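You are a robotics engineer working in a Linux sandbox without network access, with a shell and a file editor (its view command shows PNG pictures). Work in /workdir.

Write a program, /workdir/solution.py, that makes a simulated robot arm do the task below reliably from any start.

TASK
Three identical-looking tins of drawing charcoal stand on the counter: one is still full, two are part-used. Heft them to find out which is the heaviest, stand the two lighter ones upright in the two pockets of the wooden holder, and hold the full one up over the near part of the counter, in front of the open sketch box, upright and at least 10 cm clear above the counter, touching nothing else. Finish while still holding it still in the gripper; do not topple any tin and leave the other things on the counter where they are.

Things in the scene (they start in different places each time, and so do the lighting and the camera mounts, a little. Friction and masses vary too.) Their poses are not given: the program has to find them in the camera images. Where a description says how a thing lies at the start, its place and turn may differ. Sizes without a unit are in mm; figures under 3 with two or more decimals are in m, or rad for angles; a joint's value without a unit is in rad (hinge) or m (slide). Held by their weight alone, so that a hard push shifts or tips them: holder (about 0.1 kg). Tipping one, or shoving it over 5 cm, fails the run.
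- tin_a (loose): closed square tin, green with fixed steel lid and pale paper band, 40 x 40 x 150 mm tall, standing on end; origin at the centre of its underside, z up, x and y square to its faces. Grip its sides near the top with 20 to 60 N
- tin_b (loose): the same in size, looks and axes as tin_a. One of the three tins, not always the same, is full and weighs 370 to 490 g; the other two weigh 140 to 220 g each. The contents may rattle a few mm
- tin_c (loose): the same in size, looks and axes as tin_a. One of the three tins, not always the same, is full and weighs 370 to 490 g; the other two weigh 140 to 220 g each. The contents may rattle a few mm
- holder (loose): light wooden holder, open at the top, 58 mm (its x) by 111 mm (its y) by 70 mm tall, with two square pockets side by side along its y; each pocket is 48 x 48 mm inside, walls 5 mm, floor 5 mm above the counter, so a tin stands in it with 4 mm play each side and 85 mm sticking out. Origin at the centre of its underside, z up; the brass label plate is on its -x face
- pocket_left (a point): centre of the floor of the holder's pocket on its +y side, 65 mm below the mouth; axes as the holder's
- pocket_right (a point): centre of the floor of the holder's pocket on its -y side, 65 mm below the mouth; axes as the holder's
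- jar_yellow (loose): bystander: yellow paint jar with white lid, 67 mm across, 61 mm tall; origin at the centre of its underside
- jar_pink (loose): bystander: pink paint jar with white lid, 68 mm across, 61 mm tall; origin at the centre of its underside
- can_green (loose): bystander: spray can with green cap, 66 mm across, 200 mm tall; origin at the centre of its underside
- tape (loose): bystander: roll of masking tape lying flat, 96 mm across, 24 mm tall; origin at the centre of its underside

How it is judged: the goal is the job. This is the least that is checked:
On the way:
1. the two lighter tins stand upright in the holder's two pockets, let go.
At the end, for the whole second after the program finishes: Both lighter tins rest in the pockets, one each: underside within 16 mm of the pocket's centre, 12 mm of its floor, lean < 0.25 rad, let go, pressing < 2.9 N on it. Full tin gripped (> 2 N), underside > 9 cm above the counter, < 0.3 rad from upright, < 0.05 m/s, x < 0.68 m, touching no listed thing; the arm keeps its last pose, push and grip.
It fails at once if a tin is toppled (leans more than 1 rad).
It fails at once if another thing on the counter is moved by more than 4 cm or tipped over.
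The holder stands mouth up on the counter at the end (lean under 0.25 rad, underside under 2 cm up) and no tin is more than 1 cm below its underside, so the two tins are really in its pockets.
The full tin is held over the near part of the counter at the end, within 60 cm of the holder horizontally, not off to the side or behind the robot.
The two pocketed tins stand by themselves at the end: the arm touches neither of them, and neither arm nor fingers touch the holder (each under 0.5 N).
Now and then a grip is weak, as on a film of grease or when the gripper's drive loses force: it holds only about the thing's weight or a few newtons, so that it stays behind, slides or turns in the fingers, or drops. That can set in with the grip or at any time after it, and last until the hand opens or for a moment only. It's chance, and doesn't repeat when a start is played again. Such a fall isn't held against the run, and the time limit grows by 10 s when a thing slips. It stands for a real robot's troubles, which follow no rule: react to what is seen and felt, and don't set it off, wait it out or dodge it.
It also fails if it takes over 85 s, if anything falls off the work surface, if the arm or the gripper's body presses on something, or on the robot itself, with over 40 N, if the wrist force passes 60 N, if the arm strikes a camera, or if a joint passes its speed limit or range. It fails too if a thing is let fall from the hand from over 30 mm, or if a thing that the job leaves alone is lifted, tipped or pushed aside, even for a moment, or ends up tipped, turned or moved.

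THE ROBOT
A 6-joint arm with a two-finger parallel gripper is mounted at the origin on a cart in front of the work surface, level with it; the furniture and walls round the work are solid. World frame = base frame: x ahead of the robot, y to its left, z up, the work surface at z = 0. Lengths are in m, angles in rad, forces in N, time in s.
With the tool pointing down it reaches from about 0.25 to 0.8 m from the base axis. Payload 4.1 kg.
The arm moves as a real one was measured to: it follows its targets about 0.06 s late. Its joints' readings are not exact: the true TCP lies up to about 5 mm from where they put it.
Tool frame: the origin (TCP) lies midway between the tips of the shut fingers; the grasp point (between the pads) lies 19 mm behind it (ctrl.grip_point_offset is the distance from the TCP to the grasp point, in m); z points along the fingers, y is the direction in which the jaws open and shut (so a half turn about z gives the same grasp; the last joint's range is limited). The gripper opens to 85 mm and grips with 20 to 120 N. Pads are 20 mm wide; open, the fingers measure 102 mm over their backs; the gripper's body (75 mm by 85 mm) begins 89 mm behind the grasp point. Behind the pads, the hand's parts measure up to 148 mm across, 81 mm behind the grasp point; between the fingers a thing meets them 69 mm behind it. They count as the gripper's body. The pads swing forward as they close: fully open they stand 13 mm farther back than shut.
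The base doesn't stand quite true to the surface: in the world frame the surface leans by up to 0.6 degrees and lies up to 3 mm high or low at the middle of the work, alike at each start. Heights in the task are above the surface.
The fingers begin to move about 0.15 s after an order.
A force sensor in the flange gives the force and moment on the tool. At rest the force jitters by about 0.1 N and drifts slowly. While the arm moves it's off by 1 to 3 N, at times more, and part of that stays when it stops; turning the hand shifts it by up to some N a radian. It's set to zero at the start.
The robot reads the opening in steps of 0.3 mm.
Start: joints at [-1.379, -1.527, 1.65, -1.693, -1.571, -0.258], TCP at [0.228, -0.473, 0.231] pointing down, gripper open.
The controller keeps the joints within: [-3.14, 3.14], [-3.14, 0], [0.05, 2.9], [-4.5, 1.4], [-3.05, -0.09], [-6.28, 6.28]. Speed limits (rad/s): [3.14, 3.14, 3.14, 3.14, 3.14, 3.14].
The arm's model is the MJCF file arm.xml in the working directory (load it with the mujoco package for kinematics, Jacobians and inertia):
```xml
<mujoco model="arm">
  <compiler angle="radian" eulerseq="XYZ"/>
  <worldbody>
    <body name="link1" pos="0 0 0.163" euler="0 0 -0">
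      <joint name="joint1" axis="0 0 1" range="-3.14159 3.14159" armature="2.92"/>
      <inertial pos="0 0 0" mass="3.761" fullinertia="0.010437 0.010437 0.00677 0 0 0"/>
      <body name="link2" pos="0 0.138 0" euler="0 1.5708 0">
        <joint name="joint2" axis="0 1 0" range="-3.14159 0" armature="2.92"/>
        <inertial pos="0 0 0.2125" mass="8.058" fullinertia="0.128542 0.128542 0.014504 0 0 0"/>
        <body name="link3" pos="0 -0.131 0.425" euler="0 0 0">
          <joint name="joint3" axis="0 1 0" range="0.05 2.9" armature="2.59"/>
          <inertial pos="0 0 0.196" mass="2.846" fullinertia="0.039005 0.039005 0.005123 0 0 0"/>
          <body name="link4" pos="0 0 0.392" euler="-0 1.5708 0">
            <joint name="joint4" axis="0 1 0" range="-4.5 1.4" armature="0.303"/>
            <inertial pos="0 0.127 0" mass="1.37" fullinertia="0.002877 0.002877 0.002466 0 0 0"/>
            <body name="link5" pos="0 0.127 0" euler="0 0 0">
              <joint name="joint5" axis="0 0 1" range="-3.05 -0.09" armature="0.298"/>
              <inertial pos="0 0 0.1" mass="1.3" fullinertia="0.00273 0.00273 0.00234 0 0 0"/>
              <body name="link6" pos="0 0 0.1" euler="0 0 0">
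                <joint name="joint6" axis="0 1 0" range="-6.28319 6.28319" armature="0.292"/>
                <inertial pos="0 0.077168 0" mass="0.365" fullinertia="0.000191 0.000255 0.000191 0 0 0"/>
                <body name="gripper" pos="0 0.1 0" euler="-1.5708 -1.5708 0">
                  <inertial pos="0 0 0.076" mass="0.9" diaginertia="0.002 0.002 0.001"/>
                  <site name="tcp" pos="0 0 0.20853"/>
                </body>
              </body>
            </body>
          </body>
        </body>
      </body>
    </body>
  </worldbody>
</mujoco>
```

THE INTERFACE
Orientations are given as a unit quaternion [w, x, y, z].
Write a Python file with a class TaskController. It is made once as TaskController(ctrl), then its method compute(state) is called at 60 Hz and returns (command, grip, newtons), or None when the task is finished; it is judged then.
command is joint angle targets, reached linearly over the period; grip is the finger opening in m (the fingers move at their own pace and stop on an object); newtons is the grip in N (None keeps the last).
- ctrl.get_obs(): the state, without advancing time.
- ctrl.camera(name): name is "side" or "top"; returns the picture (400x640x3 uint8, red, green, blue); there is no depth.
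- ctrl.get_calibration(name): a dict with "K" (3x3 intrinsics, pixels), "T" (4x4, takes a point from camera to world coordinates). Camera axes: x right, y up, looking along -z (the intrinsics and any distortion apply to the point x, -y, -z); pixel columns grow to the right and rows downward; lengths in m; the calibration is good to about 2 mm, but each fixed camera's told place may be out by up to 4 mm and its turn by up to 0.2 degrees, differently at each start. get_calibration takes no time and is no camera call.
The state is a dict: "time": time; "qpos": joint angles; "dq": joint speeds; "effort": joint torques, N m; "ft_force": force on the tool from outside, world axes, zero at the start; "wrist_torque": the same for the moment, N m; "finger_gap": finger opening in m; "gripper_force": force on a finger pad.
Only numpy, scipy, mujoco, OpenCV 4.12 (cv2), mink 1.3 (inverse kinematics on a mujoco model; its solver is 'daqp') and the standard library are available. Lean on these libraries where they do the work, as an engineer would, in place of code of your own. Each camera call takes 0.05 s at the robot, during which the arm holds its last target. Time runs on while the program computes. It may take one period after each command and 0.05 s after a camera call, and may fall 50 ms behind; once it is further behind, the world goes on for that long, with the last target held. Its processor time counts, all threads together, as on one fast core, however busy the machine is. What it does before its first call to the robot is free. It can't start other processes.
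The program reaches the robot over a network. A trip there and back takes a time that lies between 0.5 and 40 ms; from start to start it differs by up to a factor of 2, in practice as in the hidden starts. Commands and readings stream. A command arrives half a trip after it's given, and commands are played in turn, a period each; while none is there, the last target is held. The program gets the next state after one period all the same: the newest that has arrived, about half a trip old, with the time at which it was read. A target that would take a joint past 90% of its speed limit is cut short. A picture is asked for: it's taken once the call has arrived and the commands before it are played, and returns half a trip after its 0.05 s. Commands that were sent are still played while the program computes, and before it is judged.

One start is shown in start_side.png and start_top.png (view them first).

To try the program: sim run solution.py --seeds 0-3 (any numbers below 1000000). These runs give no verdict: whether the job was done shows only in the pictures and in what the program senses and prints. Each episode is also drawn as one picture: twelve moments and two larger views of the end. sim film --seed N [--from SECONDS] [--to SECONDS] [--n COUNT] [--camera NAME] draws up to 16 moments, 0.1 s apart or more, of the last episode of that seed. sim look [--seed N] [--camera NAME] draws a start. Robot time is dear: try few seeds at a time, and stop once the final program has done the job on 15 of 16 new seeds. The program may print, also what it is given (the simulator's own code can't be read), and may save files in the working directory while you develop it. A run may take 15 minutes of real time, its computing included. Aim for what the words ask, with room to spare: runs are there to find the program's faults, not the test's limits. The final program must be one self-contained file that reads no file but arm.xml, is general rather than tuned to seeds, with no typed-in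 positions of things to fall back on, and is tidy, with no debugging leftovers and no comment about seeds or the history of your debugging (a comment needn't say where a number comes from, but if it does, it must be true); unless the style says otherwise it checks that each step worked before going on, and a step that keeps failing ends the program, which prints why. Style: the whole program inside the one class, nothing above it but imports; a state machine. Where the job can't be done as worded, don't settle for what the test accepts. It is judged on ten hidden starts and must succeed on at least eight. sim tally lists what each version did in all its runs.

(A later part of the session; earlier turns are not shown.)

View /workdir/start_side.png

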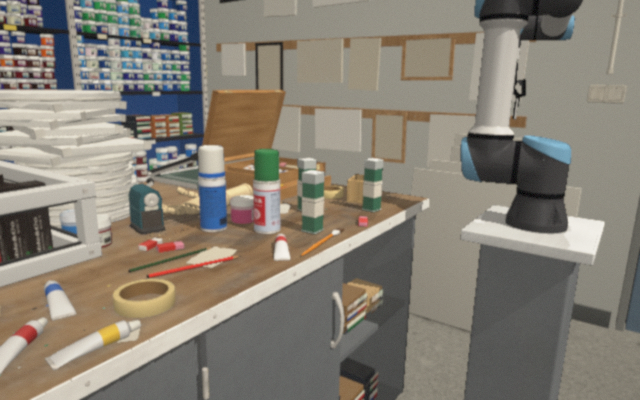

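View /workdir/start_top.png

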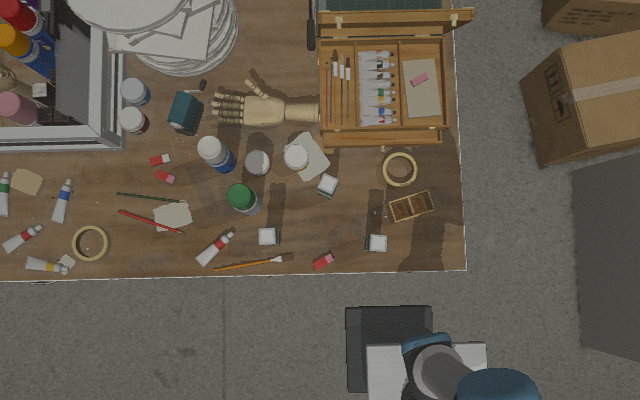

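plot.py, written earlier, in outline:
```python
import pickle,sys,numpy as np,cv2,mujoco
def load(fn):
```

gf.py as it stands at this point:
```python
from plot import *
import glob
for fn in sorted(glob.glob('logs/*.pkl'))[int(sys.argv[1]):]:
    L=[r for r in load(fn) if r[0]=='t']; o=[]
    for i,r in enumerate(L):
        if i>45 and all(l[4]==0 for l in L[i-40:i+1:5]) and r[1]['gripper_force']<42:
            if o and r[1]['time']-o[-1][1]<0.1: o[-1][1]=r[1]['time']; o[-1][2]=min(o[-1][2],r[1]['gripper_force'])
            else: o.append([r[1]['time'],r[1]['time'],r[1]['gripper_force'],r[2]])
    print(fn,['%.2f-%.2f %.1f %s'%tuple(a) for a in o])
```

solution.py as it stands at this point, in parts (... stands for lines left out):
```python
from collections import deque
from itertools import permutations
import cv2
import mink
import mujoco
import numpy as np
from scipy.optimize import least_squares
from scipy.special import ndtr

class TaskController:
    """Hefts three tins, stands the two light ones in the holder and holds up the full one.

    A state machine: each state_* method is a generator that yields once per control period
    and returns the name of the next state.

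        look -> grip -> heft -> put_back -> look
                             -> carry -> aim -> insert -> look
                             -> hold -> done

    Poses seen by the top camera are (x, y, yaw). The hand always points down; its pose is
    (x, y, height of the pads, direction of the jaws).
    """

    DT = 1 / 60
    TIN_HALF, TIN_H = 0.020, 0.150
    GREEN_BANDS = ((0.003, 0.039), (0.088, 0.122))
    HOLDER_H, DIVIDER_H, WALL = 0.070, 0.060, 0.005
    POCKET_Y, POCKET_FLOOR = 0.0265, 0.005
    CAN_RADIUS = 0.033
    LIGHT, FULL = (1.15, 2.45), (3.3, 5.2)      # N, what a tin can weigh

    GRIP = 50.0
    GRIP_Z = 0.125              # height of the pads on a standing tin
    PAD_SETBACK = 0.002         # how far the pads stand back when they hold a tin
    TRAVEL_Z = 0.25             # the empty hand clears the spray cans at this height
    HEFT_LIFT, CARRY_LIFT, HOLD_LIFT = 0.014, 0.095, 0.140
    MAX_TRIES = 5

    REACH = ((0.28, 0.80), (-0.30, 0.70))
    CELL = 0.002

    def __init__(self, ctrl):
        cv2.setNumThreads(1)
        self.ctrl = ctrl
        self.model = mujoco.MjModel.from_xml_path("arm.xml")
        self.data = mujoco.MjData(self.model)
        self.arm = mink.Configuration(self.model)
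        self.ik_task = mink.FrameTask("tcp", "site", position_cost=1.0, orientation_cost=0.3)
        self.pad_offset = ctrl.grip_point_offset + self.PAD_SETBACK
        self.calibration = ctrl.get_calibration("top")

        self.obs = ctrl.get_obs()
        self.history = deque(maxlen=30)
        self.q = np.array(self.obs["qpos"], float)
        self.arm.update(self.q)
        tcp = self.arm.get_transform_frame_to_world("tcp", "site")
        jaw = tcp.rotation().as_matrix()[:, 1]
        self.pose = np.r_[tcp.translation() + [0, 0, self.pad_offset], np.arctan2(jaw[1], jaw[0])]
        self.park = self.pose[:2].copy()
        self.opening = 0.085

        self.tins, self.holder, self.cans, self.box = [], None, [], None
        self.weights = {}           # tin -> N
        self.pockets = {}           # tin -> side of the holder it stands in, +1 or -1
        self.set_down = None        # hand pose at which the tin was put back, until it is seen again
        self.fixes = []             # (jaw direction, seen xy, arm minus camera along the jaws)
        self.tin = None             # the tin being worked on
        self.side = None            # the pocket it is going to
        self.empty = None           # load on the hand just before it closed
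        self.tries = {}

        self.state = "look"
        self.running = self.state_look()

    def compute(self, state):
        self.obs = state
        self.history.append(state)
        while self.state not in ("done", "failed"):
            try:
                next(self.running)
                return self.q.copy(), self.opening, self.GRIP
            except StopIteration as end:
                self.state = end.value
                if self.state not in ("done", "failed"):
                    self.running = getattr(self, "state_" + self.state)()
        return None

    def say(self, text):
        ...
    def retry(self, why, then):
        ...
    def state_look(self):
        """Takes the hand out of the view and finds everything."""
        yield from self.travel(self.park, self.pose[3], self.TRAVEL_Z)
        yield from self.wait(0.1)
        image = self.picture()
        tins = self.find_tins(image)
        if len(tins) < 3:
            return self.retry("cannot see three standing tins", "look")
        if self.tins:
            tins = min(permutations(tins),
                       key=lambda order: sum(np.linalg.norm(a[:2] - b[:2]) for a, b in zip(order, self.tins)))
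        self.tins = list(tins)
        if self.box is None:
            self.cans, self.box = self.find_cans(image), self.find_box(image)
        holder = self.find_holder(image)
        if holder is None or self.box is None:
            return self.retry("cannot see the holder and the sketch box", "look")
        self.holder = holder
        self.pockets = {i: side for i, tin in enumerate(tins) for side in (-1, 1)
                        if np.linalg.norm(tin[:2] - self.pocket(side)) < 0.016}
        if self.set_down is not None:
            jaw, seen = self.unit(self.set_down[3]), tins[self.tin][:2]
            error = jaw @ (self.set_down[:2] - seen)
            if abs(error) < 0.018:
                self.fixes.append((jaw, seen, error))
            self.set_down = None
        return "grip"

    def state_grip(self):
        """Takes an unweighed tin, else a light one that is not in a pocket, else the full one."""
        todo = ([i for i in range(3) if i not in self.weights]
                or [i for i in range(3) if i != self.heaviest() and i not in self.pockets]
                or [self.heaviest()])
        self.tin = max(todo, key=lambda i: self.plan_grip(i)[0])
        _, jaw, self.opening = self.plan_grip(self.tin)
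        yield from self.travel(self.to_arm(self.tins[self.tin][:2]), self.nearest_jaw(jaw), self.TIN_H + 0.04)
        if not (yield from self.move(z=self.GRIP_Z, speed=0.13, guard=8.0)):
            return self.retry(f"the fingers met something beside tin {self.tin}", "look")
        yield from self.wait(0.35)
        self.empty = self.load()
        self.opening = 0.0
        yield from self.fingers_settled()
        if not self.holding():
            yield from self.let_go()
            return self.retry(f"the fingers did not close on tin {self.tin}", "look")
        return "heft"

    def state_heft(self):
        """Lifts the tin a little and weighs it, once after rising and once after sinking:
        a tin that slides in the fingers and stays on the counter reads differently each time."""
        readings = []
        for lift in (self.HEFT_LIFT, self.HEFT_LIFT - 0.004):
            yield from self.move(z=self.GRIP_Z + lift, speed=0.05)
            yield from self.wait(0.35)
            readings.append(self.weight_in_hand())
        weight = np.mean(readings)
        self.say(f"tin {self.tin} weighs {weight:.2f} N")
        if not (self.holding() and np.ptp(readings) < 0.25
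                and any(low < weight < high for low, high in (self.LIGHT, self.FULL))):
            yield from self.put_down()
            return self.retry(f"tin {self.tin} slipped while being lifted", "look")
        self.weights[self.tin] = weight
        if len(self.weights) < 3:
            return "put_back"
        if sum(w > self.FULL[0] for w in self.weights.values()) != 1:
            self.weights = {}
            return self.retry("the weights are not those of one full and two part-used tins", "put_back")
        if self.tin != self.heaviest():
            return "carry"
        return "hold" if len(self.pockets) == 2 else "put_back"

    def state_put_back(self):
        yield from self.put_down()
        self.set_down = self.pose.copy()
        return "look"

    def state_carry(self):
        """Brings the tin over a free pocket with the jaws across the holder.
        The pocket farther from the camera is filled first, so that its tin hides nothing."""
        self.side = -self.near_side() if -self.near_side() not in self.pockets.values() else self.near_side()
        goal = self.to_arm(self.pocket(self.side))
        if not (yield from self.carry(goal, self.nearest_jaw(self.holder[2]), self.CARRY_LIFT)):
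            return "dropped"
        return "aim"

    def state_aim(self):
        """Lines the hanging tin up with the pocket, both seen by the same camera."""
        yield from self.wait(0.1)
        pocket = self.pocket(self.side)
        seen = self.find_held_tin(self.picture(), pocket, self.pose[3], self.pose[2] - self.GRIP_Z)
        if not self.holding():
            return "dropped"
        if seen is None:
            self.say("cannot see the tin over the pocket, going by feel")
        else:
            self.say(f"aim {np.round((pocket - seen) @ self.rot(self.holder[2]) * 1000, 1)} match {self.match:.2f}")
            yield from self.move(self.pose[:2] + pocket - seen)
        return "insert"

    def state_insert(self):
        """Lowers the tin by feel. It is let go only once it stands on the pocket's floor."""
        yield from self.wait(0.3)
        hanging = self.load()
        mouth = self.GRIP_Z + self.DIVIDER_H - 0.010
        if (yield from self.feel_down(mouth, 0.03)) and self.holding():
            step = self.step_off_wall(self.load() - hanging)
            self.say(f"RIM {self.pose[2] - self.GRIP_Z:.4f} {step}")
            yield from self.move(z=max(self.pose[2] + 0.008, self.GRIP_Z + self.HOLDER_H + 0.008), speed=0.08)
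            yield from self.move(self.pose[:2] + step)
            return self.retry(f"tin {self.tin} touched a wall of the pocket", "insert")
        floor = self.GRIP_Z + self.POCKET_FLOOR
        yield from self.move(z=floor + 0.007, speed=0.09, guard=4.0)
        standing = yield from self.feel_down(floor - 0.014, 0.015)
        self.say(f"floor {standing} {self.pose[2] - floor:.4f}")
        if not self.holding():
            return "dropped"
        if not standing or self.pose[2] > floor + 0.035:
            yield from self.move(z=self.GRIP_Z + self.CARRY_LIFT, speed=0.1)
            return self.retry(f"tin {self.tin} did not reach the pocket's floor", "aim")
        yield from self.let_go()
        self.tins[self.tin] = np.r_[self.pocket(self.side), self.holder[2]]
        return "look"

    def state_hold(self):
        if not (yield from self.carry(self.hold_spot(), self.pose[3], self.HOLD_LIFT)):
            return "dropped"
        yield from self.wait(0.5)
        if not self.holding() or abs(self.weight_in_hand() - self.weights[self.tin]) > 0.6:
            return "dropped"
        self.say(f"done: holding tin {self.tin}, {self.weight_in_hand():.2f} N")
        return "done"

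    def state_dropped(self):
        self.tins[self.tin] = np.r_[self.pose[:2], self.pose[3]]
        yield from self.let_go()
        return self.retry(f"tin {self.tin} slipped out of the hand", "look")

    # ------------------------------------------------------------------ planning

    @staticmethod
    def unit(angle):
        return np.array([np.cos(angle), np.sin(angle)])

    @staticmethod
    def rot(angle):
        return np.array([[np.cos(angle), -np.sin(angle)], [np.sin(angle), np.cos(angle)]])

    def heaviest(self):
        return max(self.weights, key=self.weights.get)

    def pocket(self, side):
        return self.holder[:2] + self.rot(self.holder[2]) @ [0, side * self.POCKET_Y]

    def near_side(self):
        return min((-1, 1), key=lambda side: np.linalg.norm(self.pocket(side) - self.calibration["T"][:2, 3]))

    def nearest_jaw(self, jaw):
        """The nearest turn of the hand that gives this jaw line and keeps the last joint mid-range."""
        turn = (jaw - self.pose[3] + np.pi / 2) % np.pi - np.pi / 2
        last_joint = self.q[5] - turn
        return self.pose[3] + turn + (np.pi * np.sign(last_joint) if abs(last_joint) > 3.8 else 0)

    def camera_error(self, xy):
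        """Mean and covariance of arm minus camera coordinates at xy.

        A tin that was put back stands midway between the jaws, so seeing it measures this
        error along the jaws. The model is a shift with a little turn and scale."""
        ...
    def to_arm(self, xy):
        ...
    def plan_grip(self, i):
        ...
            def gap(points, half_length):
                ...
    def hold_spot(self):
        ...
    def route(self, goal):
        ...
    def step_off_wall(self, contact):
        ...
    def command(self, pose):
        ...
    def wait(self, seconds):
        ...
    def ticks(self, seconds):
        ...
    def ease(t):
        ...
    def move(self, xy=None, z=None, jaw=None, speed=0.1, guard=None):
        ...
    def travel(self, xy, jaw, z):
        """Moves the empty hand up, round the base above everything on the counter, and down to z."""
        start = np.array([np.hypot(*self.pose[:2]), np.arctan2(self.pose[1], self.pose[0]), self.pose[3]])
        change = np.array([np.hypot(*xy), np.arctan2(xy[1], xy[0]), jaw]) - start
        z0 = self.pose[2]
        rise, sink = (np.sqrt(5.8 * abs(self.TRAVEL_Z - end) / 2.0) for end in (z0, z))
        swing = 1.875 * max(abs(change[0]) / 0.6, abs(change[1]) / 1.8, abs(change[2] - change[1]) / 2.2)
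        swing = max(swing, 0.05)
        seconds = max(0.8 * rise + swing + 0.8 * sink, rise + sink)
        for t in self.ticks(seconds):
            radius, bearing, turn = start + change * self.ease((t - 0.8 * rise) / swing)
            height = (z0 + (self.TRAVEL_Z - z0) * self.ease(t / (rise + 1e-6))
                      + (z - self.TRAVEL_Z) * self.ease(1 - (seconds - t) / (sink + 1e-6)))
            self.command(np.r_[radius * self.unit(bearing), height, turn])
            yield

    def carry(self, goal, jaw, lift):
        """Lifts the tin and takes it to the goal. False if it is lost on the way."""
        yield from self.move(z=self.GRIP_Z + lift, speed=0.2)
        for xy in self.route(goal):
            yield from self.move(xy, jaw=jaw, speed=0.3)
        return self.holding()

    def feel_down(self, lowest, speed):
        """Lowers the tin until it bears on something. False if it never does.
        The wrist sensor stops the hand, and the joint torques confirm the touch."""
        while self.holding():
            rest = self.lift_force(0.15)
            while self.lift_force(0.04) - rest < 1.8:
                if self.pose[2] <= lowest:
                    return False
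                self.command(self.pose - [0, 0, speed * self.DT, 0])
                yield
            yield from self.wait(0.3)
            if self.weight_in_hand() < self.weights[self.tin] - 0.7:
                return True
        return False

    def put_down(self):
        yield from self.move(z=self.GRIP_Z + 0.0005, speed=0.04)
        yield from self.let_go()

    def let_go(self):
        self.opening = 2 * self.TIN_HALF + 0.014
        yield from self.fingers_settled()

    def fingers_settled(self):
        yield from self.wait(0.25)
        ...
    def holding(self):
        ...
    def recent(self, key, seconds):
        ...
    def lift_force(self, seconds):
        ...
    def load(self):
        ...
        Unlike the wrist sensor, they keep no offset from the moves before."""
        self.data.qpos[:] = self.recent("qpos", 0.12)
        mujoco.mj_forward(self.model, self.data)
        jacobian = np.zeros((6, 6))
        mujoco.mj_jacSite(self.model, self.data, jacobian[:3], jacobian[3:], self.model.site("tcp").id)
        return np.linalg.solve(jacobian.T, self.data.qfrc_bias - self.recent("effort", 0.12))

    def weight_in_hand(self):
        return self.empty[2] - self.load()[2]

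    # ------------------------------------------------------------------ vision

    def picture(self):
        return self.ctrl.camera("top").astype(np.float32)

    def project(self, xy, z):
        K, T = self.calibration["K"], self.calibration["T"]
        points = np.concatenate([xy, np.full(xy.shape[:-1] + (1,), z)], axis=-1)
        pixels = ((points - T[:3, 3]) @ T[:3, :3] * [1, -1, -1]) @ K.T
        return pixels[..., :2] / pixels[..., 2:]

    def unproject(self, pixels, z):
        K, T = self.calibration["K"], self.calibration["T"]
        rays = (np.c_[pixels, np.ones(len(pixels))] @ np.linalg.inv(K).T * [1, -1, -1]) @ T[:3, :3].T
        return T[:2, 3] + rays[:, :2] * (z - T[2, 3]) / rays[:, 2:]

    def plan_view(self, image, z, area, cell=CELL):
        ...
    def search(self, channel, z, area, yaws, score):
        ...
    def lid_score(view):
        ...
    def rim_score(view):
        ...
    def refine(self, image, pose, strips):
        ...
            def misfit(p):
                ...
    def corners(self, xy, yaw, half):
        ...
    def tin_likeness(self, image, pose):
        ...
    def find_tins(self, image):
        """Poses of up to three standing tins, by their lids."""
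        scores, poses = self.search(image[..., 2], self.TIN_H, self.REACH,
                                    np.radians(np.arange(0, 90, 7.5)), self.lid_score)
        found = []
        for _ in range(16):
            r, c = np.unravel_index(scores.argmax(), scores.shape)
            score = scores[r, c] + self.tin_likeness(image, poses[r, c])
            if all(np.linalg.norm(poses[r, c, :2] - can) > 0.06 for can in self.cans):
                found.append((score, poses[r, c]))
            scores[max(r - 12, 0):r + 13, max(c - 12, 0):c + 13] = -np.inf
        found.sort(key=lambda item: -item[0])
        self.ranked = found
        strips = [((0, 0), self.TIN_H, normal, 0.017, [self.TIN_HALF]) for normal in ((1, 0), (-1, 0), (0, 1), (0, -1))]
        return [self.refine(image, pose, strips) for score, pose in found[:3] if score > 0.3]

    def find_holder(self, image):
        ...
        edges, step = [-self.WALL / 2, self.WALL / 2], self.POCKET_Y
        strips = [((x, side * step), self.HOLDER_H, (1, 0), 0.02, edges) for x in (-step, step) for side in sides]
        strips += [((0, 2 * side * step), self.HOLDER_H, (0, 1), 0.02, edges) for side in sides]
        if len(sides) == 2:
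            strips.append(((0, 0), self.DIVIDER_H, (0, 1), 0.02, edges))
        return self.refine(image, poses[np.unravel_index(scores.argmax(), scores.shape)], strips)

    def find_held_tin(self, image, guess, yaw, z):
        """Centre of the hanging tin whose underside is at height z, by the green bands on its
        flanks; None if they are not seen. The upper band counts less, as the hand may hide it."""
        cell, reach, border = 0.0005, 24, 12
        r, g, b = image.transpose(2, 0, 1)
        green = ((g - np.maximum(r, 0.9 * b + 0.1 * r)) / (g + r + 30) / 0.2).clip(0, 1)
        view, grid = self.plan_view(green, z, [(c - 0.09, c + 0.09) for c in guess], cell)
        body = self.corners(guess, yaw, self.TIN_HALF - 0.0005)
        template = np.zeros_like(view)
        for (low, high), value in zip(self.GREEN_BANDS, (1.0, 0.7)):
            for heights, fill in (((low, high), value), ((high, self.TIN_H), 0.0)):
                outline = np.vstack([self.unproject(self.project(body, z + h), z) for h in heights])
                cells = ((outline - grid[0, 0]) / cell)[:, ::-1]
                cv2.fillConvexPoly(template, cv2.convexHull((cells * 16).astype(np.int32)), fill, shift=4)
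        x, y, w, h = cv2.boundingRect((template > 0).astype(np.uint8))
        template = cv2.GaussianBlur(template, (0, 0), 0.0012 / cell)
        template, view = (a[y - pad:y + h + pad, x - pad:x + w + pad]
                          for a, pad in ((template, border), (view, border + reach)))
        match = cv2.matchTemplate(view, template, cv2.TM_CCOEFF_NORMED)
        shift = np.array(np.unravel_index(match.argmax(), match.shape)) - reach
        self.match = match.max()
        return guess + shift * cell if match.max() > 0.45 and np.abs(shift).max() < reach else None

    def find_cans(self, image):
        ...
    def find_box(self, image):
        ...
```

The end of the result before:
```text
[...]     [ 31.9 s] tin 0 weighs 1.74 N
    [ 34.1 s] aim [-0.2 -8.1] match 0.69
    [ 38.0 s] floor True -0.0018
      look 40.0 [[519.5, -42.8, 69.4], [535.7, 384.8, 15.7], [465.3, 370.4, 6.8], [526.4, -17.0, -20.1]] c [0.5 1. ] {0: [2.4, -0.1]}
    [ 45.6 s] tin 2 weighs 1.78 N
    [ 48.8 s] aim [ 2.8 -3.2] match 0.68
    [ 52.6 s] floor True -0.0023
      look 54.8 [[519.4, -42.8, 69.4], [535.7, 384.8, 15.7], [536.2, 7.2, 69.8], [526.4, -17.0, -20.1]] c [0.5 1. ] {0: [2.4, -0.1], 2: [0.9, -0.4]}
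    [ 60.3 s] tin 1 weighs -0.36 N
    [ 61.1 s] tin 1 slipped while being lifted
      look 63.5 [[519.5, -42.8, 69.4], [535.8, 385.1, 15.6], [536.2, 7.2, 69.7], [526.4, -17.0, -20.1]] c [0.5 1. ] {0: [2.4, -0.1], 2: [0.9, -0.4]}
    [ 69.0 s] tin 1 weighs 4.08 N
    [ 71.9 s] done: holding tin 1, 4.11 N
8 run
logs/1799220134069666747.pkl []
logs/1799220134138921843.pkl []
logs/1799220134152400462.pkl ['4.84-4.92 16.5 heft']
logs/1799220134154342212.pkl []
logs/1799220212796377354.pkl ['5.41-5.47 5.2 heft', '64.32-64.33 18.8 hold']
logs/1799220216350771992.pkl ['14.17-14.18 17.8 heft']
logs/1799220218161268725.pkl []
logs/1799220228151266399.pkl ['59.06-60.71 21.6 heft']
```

```bash
cd /workdir; cat > pk.py <<'E'
from plot import *
import glob
np.set_printoptions(precision=1,suppress=True)
for fn in sorted(glob.glob('logs/*.pkl'))[int(sys.argv[1]):]:
    L=[r for r in load(fn) if r[0]=='t']; F=np.array([r[1]['ft_force'] for r in L]); n=np.linalg.norm(F,axis=1); n=np.convolve(n,[.33]*3,'same'); o=[]
    for _ in range(4):
        i=n.argmax(); o.append('%.2f %s %.0f'%(L[i][1]['time'],L[i][2],n[i])); n[max(0,i-40):i+40]=0
    print(fn,o)
E
python pk.py -8; python plot.py logs/1799220216350771992.pkl 12.5 17 pics/p.png;python plot.py logs/1799220212796377354.pkl 4.5 9 pics/p2.png
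```

View /workdir/pics/p.png

View /workdir/pics/p2.png

```text
logs/1799220134069666747.pkl ['31.35 insert 13', '46.42 insert 12', '52.49 grip 8', '37.59 grip 7']
logs/1799220134138921843.pkl ['28.93 insert 15', '43.88 insert 14', '30.90 look 10', '47.01 grip 9']
logs/1799220134152400462.pkl ['6.41 put_back 38', '46.46 insert 16', '31.85 insert 15', '38.86 grip 9']
logs/1799220134154342212.pkl ['52.76 insert 17', '39.12 insert 16', '13.97 grip 9', '23.09 grip 9']
logs/1799220212796377354.pkl ['7.17 put_back 34', '54.10 insert 17', '40.33 insert 16', '32.23 grip 10']
logs/1799220216350771992.pkl ['15.00 put_back 50', '46.47 insert 17', '32.67 insert 13', '12.97 grip 9']
logs/1799220218161268725.pkl ['45.55 insert 19', '30.96 insert 17', '51.73 grip 10', '22.64 grip 9']
logs/1799220228151266399.pkl ['52.38 insert 17', '37.73 insert 14', '12.88 grip 7', '69.63 hold 7']
```

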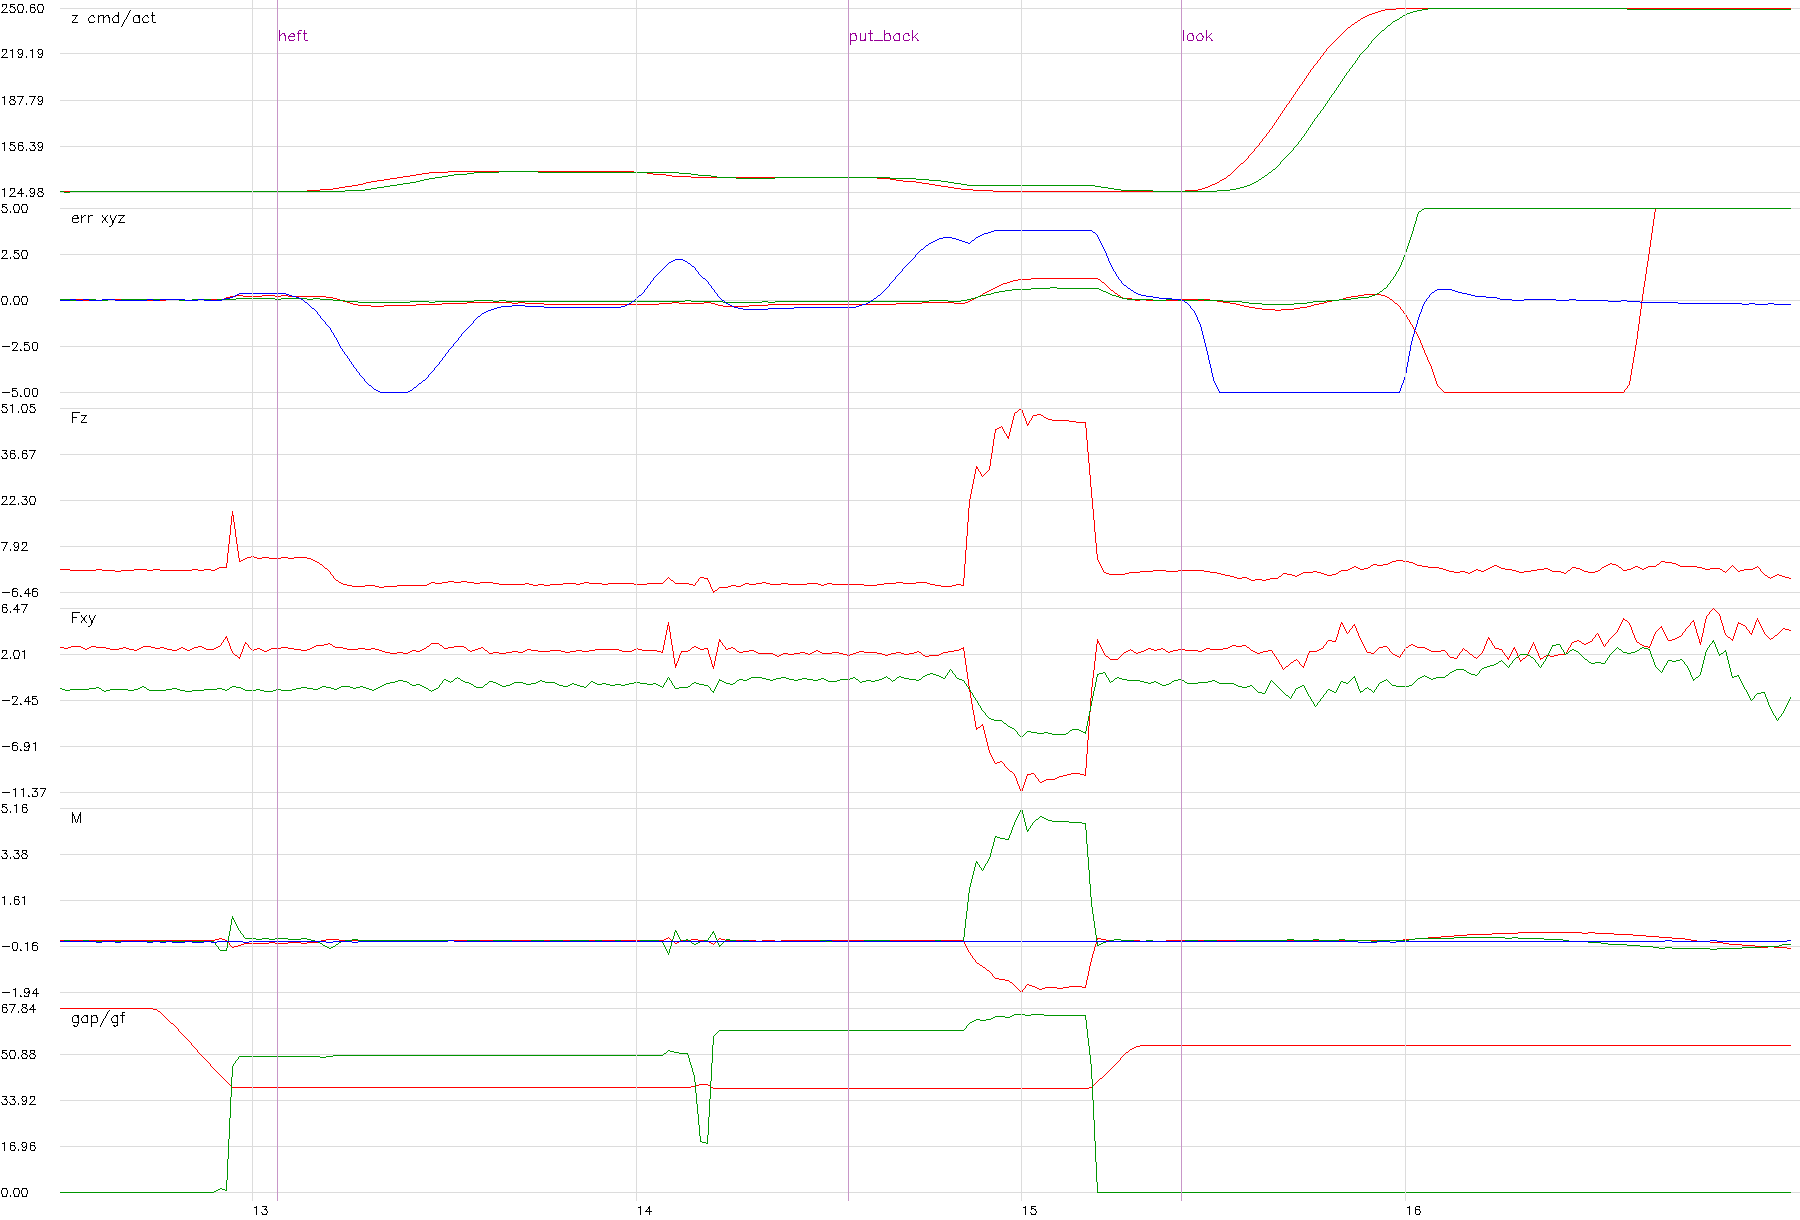

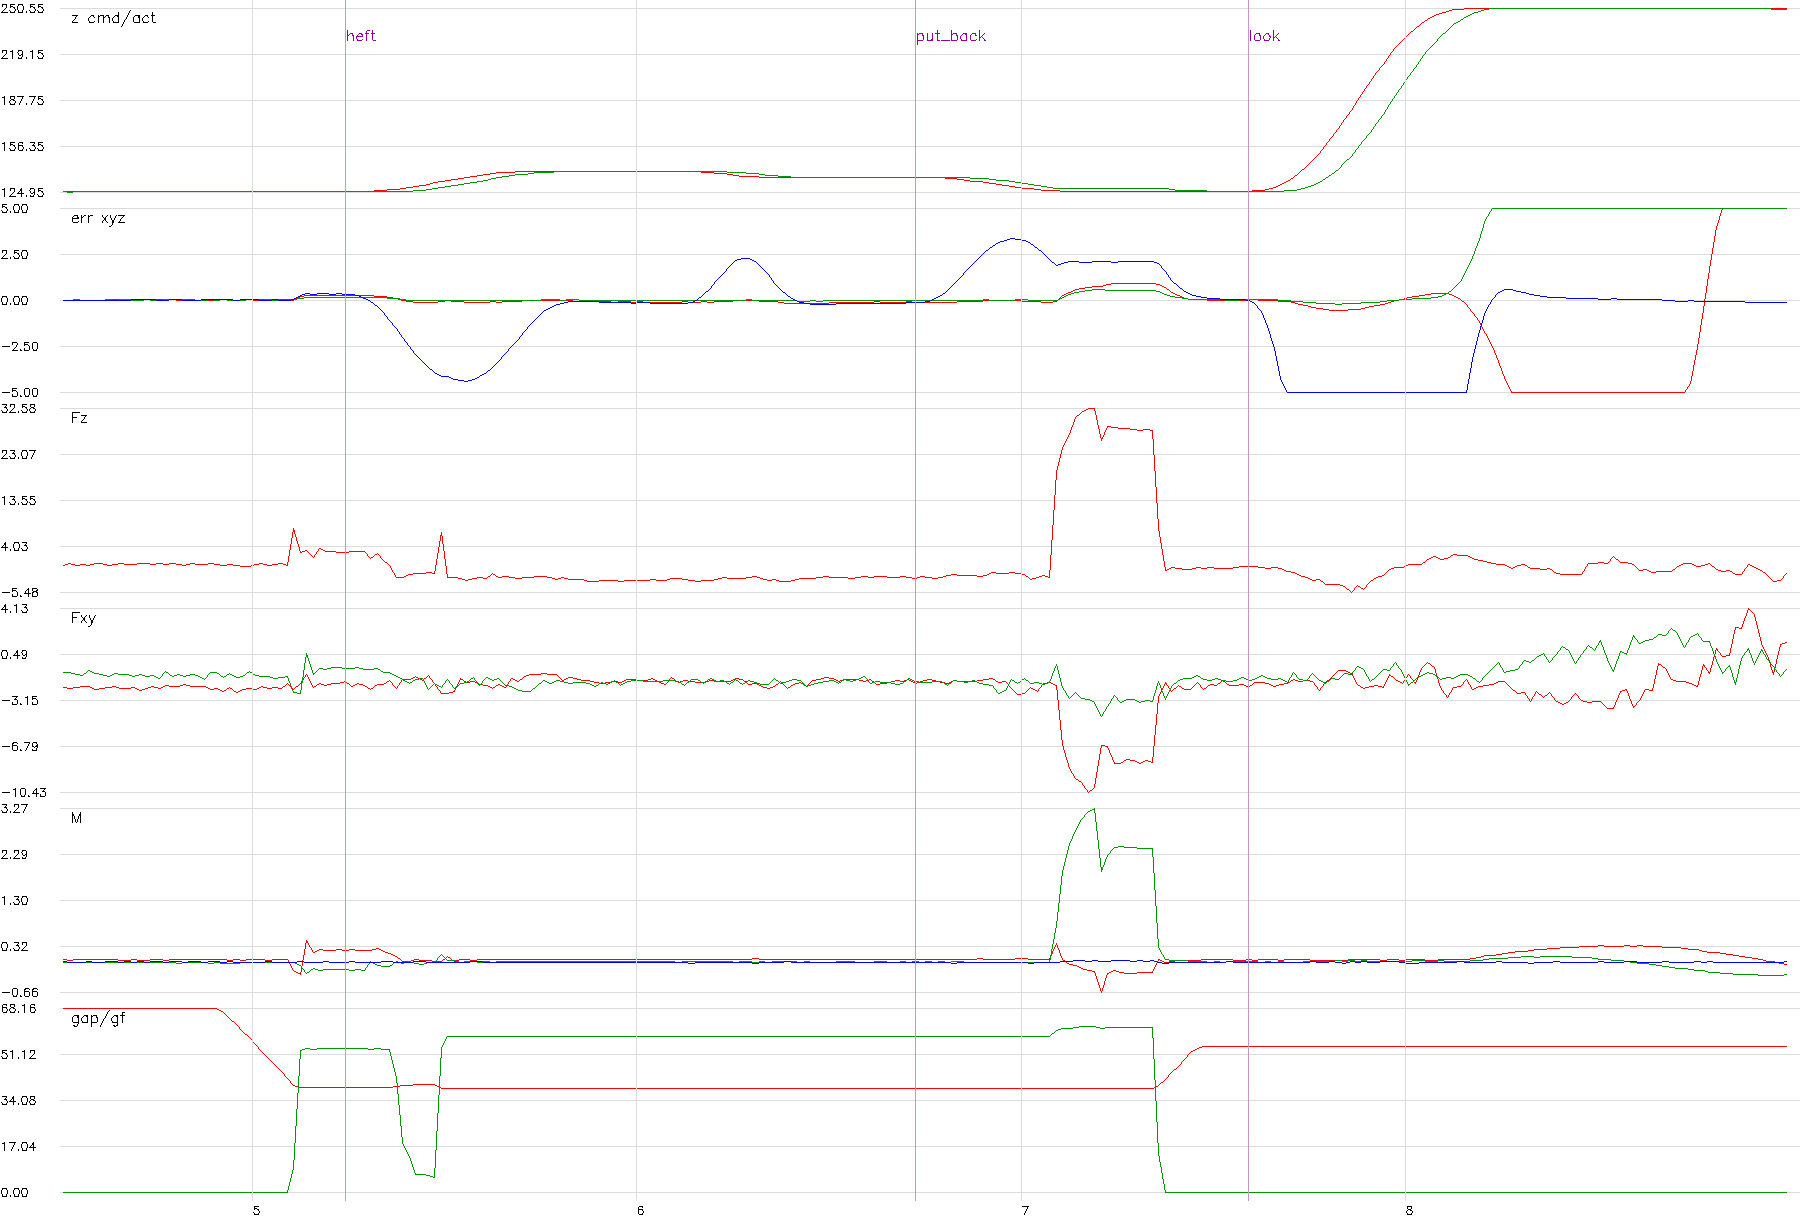

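```bash
cd /workdir; python - <<'E'
s=open('solution.py').read()
def rep(a,b,n=1):
    global s
    assert s.count(a)>=1,a
    s=s.replace(a,b)
def between(a,b,new):
    global s
    i=s.index(a); j=s.index(b,i); s=s[:i]+new+s[j:]
between('        look -> grip','    Poses seen','''        look -> reach -> grip -> heft -> put_back -> look
                                      -> carry -> aim -> insert -> look
                                      -> hold -> done

    A grip that weakens leads to regrip, a tin that leaves the hand to dropped.

''')
rep("GRIP = 50.0","GRIP = 38.0")
rep("0.014, 0.095, 0.140","0.014, 0.105, 0.145")
rep('''        self.calibration = ctrl.get_calibration("top")
''','''        self.cameras = {name: ctrl.get_calibration(name) for name in ("top", "side")}
''')
rep('''self.calibration["T"][:2, 3]))''','''self.cameras["top"]["T"][:2, 3]))''')
between('    def picture(','    def unproject','''    def picture(self, camera="top"):
        return self.ctrl.camera(camera).astype(np.float32)

    def project(self, xy, z, camera="top"):
        K, T = self.cameras[camera]["K"], self.cameras[camera]["T"]
        points = np.concatenate([xy, np.broadcast_to(z, xy.shape[:-1])[..., None]], axis=-1)
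        pixels = ((points - T[:3, 3]) @ T[:3, :3] * [1, -1, -1]) @ K.T
        return pixels[..., :2] / pixels[..., 2:]

''')
rep('self.calibration["K"], self.calibration["T"]','self.cameras["top"]["K"], self.cameras["top"]["T"]')
rep('''        self.tries = {}
''','''        self.faltered = False       # the pad force has dipped since the hand closed
        self.tries = {}
''')
rep('''        self.history.append(state)
''','''        self.history.append(state)
        self.faltered |= state["gripper_force"] < 0.7 * self.GRIP
''')
rep('''        tins = self.find_tins(image)
''','''        if self.box is None:
            self.cans, self.box = self.find_cans(image), self.find_box(image)
        tins = self.find_tins(image)
''')
rep('''        self.tins = list(tins)
        if self.box is None:
            self.cans, self.box = self.find_cans(image), self.find_box(image)
''','''        self.tins = list(tins)
''')
rep('''            self.set_down = None
        return "grip"

    def state_grip(self):
        """Takes an unweighed''','''            self.set_down = None
        return "reach"

    def state_reach(self):
        """Goes to an unweighed''')
between('        if not (yield from self.move(z=self.GRIP_Z, speed=0.13','    # ------------------------------------------------------------------ planning','''        return "grip"

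    def state_grip(self):
        if not (yield from self.move(z=self.GRIP_Z, speed=0.13, guard=8.0)):
            return self.retry(f"the fingers met something beside tin {self.tin}", "look")
        yield from self.wait(0.35)
        self.empty = self.load()
        self.opening = 0.0
        yield from self.fingers_settled()
        if not self.holding():
            yield from self.let_go()
            return self.retry(f"the fingers did not close on tin {self.tin}", "look")
        self.faltered = False
        return "heft"

    def state_heft(self):
        """Lifts the tin a little and weighs it, once after rising and once after sinking:
        a tin that slides in the fingers and stays on the counter reads differently each time."""
        readings = []
        for lift in (self.HEFT_LIFT, self.HEFT_LIFT - 0.004):
            yield from self.move(z=self.GRIP_Z + lift, speed=0.05)
            yield from self.wait(0.33)
            readings.append(self.weight_in_hand())
        weight = np.mean(readings)
        if not self.holding():
            return "dropped"
        if np.ptp(readings) > 0.25 or not any(low < weight < high for low, high in (self.LIGHT, self.FULL)):
            return self.retry(f"tin {self.tin} does not hang freely", "regrip")
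        self.say(f"tin {self.tin} weighs {weight:.2f} N")
        self.weights[self.tin] = weight
        if len(self.weights) < 3:
            return "put_back"
        if sum(w > self.FULL[0] for w in self.weights.values()) != 1:
            self.weights = {}
            return self.retry("the weights are not those of one full and two part-used tins", "put_back")
        if self.tin == self.heaviest() and len(self.pockets) < 2:
            return "put_back"
        if self.faltered:
            return self.retry(f"the grip on tin {self.tin} weakened", "regrip")
        return "hold" if self.tin == self.heaviest() else "carry"

    def state_put_back(self):
        standing = yield from self.feel_down(0.0)
        if not self.holding():
            return "dropped"
        self.set_down = self.pose.copy() if standing else None
        yield from self.let_go()
        return "look"

    def state_regrip(self):
        """Stands the tin on the counter and opens the hand, to take it afresh."""
        yield from self.feel_down(0.0)
        if not self.holding():
            return "dropped"
        yield from self.let_go()
        return "grip" if self.pose[2] < self.GRIP_Z + 0.02 else "look"

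    def state_carry(self):
        """Brings the tin over a free pocket with the jaws across the holder.
        The pocket farther from the camera is filled first, so that its tin hides nothing."""
        self.side = -self.near_side() if -self.near_side() not in self.pockets.values() else self.near_side()
        goal = self.to_arm(self.pocket(self.side))
        if not (yield from self.carry(goal, self.nearest_jaw(self.holder[2]), self.CARRY_LIFT)):
            return "dropped"
        return "aim"

    def state_aim(self):
        """Lines the hanging tin up with the pocket, both seen by the same camera."""
        yield from self.wait(0.1)
        pocket = self.pocket(self.side)
        underside = self.pose[2] - self.GRIP_Z - (self.sag() if self.faltered else 0)
        seen = self.find_held_tin(self.picture(), pocket, self.pose[3], underside)
        if not self.holding():
            return "dropped"
        if seen is None:
            self.say(f"cannot see tin {self.tin} over the pocket, going by feel")
        else:
            yield from self.move(self.pose[:2] + pocket - seen)
        return "insert"

    def state_insert(self):
        """Lowers the tin by feel. It is let go only once it stands deep in the pocket."""
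        yield from self.wait(0.3)
        hanging = self.load()
        touched = yield from self.feel_down(self.POCKET_FLOOR)
        if not self.holding():
            return "dropped"
        if not touched:
            yield from self.move(z=self.GRIP_Z + self.CARRY_LIFT)
            return self.retry(f"tin {self.tin} found no floor in the pocket", "aim")
        if self.pose[2] - self.GRIP_Z > self.DIVIDER_H - 0.012:
            step = self.step_off_wall(self.load() - hanging)
            yield from self.move(z=max(self.pose[2], self.GRIP_Z + self.HOLDER_H) + 0.008)
            yield from self.move(self.pose[:2] + step)
            return self.retry(f"tin {self.tin} touched a wall of the pocket", "insert")
        yield from self.let_go()
        self.tins[self.tin] = np.r_[self.pocket(self.side), self.holder[2]]
        return "look"

    def state_hold(self):
        """Holds the full tin up and watches that it hangs high and still; if not, takes it back."""
        home = self.pose[:2].copy()
        if not (yield from self.carry(self.hold_spot(), self.pose[3], self.HOLD_LIFT)):
            return "dropped"
        sags = []
        for pause in (0.15, 0.5):
            yield from self.wait(pause)
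            sags.append(self.sag())
        yield from self.wait(0.15)
        if not self.holding():
            return "dropped"
        if sags[1] > 0.02 or sags[1] - sags[0] > 0.002 or abs(self.weight_in_hand() - self.weights[self.tin]) > 0.8:
            if not (yield from self.carry(home, self.pose[3], self.HOLD_LIFT)):
                return "dropped"
            yield from self.move(z=self.GRIP_Z + 0.05, speed=0.2)
            yield from self.wait(0.3)
            return self.retry("the full tin slides in the fingers", "regrip")
        self.say(f"done: tin {self.tin} is the full one and is held up, the others stand in the holder")
        return "done"

    def state_dropped(self):
        self.tins[self.tin] = np.r_[self.pose[:2], self.pose[3]]
        yield from self.let_go()
        return self.retry(f"tin {self.tin} slipped out of the hand", "look")

''')
between('    def feel_down(','    def let_go','''    def feel_down(self, level):
        """Lowers the tin from rest until it bears on something, slowest near the level where
        that is expected. The wrist sensor stops the hand and the joint torques confirm the touch.
        False if there is none."""
        hanging, expected = self.load()[2], self.GRIP_Z + level
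        while True:
            rest = self.lift_force(0.15)
            while self.lift_force(0.035) - rest < 1.8:
                if self.pose[2] < expected - 0.012 or not self.holding():
                    return False
                speed = np.interp(self.pose[2] - expected, (0.002, 0.014), (0.011, 0.027))
                self.command(self.pose - [0, 0, speed * self.DT, 0])
                yield
            self.command(np.r_[self.pose[:2], max(self.pose[2], self.measured_height() - 0.0004), self.pose[3]])
            yield from self.wait(0.3)
            if self.load()[2] - hanging > 0.7:
                return True

''')
rep('''    def weight_in_hand(self):''','''    def measured_height(self):
        self.data.qpos[:] = self.obs["qpos"]
        mujoco.mj_kinematics(self.model, self.data)
        return self.data.site("tcp").xpos[2] + self.pad_offset

    def weight_in_hand(self):''')
rep("abs(change[1]) / 1.8, abs(change[2] - change[1]) / 2.2","abs(change[1]) / 2.1, abs(change[2] - change[1]) / 2.2")
rep('''        cell, reach, border = 0.0005, 24, 12
        r, g, b = image.transpose(2, 0, 1)
        green = ((g - np.maximum(r, 0.9 * b + 0.1 * r)) / (g + r + 30) / 0.2).clip(0, 1)
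        view, grid = self.plan_view(green, z, [(c - 0.09, c + 0.09) for c in guess], cell)
''','''        cell, reach, border = 0.0005, 32, 12
        view, grid = self.plan_view(self.greenness(image), z, [(c - 0.1, c + 0.1) for c in guess], cell)
''')
rep('''    def find_held_tin(''','''    @staticmethod
    def greenness(image):
        r, g, b = image.transpose(2, 0, 1)
        return ((g - np.maximum(r, 0.9 * b + 0.1 * r)) / (g + r + 30) / 0.2).clip(0, 1)

    def sag(self):
        """How far the tin has slid down in the fingers, by its upper green band in the side camera."""
        low, high = self.pose[2] - self.GRIP_Z + np.array(self.GREEN_BANDS[1])
        toward = self.cameras["side"]["T"][:2, 3] - self.pose[:2]
        toward /= np.linalg.norm(toward)
        across, z = np.meshgrid(np.linspace(-0.01, 0.01, 7), np.arange(low - 0.05, high + 0.02, 0.0005))
        points = self.pose[:2] + self.TIN_HALF * toward + across[..., None] * [toward[1], -toward[0]]
        pixels = self.project(points, z, "side").astype(np.float32)
        green = cv2.remap(self.greenness(self.picture("side")), pixels, None, cv2.INTER_LINEAR).mean(axis=1)
        band = np.convolve(green, np.ones(round((high - low) / 0.0005)), "same")
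        near_peak = (band - 0.8 * band.max()).clip(0) + 1e-9
        return (low + high) / 2 - np.average(z[:, 0], weights=near_peak)

    def find_held_tin(''')
rep("        self.match = match.max()\n","")
rep("        self.ranked = found\n","")
open('solution.py','w').write(s)
E
cat >> devtail.py <<'E'
    def sag(s):
        r=super().sag(); print('  sag %.1f'%(r*1e3)); return r
    def find_held_tin(s,im,g,yaw,z):
        r=super().find_held_tin(im,g,yaw,z)
        if r is not None: print('  aim',((g-r)@s.rot(s.holder[2])*1e3).round(1))
        return r
    def feel_down(s,level):
        r=yield from super().feel_down(level)
        if not r or abs(s.pose[2]-s.GRIP_Z-level)>0.003: print('  feel',r,'%.1f'%((s.pose[2]-s.GRIP_Z-level)*1e3))
        return r
E
sed -i "s/<42/<30/" gf.py
cat solution.py devtail.py > dev.py; sim run dev.py --seeds 11-14 | grep -v "drawn\|printed"; python gf.py -4; python pk.py -4; sim tally
```

```text
seed 11: ran (59.64 s, 0.62 s of it while the program computed)
  peaks (forces smoothed over 0.04 s; joint_speed as a share of its limit): {'wrist_N': 9.11, 'joint_speed': 0.7}
    logs/1799220525755545181.pkl
    [  6.3 s] tin 2 weighs 4.21 N
    [ 15.8 s] tin 0 weighs 1.74 N
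    [ 25.2 s] tin 1 weighs 2.02 N
      aim [5.3 1.6]
      look 36.0 [[572.1, 229.8, 84.1], [484.6, 8.4, 67.9], [390.6, 175.3, 62.2], [494.2, 33.2, -21.3]] c [ 3.9 -0.5] {1: [0.0, -0.1]}
    [ 41.0 s] tin 0 weighs 1.74 N
      aim [2.  0.3]
      look 50.4 [[504.6, 57.8, 68.1], [484.8, 8.9, 68.1], [390.6, 175.3, 62.2], [494.2, 33.2, -21.3]] c [ 3.9 -0.5] {0: [0.7, 0.2], 1: [0.0, 0.4]}
    [ 55.4 s] tin 2 weighs 4.21 N
      sag -3.2
      sag -3.2
    [ 58.3 s] done: tin 2 is the full one and is held up, the others stand in the holder
seed 12: ran (60.17 s, 0.67 s of it while the program computed)
  peaks (forces smoothed over 0.04 s; joint_speed as a share of its limit): {'wrist_N': 9.75, 'joint_speed': 0.71}
    logs/1799220525657871236.pkl
    [  6.3 s] tin 2 weighs 1.94 N
    [ 15.4 s] tin 0 weighs 4.52 N
    [ 24.7 s] tin 1 weighs 1.90 N
      aim [ 3.5 -5.3]
      look 35.8 [[541.4, 380.5, 27.8], [496.9, -43.3, 75.3], [450.1, 188.7, 64.3], [503.3, -17.9, -15.0]] c [ 0.8 -0.7] {1: [0.4, 0.3]}
    [ 40.8 s] tin 2 weighs 1.94 N
      aim [4.  0.6]
      look 50.3 [[541.5, 380.4, 27.8], [497.1, -43.3, 75.2], [510.3, 6.8, 74.3], [503.3, -17.9, -15.0]] c [ 0.8 -0.7] {1: [0.6, 0.4], 2: [0.3, -0.8]}
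    [ 55.5 s] tin 0 weighs 4.52 N
      sag -1.5
      sag -1.6
    [ 58.9 s] done: tin 0 is the full one and is held up, the others stand in the holder
seed 13: ran (66.85 s, 0.78 s of it while the program computed)
  peaks (forces smoothed over 0.04 s; joint_speed as a share of its limit): {'wrist_N': 11.14, 'joint_speed': 0.71}
    logs/1799220525657909296.pkl
    [  5.4 s] tin 1 weighs 1.89 N
    [ 13.8 s] tin 2 weighs 1.52 N
    [ 23.5 s] tin 0 weighs 4.25 N
    [ 32.9 s] tin 1 weighs 1.93 N
      aim [-0.2 -1.6]
      look 41.8 [[544.9, 393.8, 15.9], [568.0, -55.5, 78.9], [476.7, 282.2, 87.7], [572.7, -29.3, -10.9]] c [ 0.4 -0.3] {1: [0.3, -0.1]}
    [ 47.0 s] tin 2 weighs 1.53 N
      aim [ 0.2 -1. ]
      look 56.9 [[544.9, 393.8, 15.9], [568.0, -55.4, 78.9], [577.7, -3.7, 78.6], [572.7, -29.3, -10.9]] c [ 0.4 -0.3] {1: [0.3, -0.0], 2: [0.1, -0.4]}
    [ 62.1 s] tin 0 weighs 4.25 N
      sag -1.4
      sag -1.5
    [ 65.5 s] done: tin 0 is the full one and is held up, the others stand in the holder
seed 14: ran (68.51 s, 0.76 s of it while the program computed)
  peaks (forces smoothed over 0.04 s; joint_speed as a share of its limit): {'wrist_N': 7.72, 'joint_speed': 0.71}
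    logs/1799220525777481189.pkl
    [  5.5 s] tin 0 weighs 1.94 N
    [ 14.8 s] tin 2 weighs 1.85 N
    [ 24.4 s] tin 1 weighs 4.15 N
    [ 33.0 s] tin 0 weighs 1.98 N
      aim [ 0.8 -0.8]
      look 42.3 [[568.0, -57.4, 16.5], [512.3, 453.9, 77.2], [581.9, 315.3, 52.4], [559.4, -32.0, 16.4]] c [ 0.5 -0.3] {0: [1.0, -0.3]}
    [ 47.4 s] tin 2 weighs 1.86 N
      aim [ 1.3 -0.9]
      look 57.8 [[567.8, -57.5, 16.4], [512.3, 453.9, 77.2], [552.4, -7.1, 16.4], [559.4, -32.0, 16.4]] c [ 0.5 -0.3] {0: [0.8, -0.4], 2: [0.3, -0.6]}
    [ 63.5 s] tin 1 weighs 4.16 N
      sag 1.0
      sag 0.8
    [ 67.2 s] done: tin 1 is the full one and is held up, the others stand in the holder
4 run
logs/1799220525657871236.pkl []
logs/1799220525657909296.pkl []
logs/1799220525755545181.pkl []
logs/1799220525777481189.pkl []
logs/1799220525657871236.pkl ['7.08 put_back 12', '48.06 insert 10', '33.61 insert 9', '23.11 grip 8']
logs/1799220525657909296.pkl ['6.15 put_back 14', '14.52 put_back 10', '39.67 insert 10', '54.67 insert 9']
logs/1799220525755545181.pkl ['48.02 insert 12', '33.77 insert 11', '16.54 put_back 9', '53.83 grip 9']
logs/1799220525777481189.pkl ['40.15 insert 9', '6.27 put_back 8', '15.55 put_back 7', '8.00 look 7']
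version 1, cap.py: 24 runs, on seeds 0-23; peak wrist force 0 N, highest fall 0 mm, largest shift of a thing to be left alone 0 mm
version 2, dev.py: 2 runs, on seeds 0-1; peak wrist force 16 N, highest fall 843 mm, largest shift of a thing to be left alone 1386 mm
version 3, dev.py: 1 runs, on seeds 1; peak wrist force 18 N, highest fall 0 mm, largest shift of a thing to be left alone 506 mm
version 4, dev.py: 4 runs, on seeds 1-4; peak wrist force 20 N, highest fall 0 mm, largest shift of a thing to be left alone 503 mm
version 5, dev.py: 8 runs, on seeds 5-10,18-19; peak wrist force 50 N, highest fall 1 mm, largest shift of a thing to be left alone 536 mm
version 6, dev.py: 4 runs, on seeds 11-14; peak wrist force 11 N, highest fall 0 mm, largest shift of a thing to be left alone 382 mm
The program as it stands hasn't run.
```

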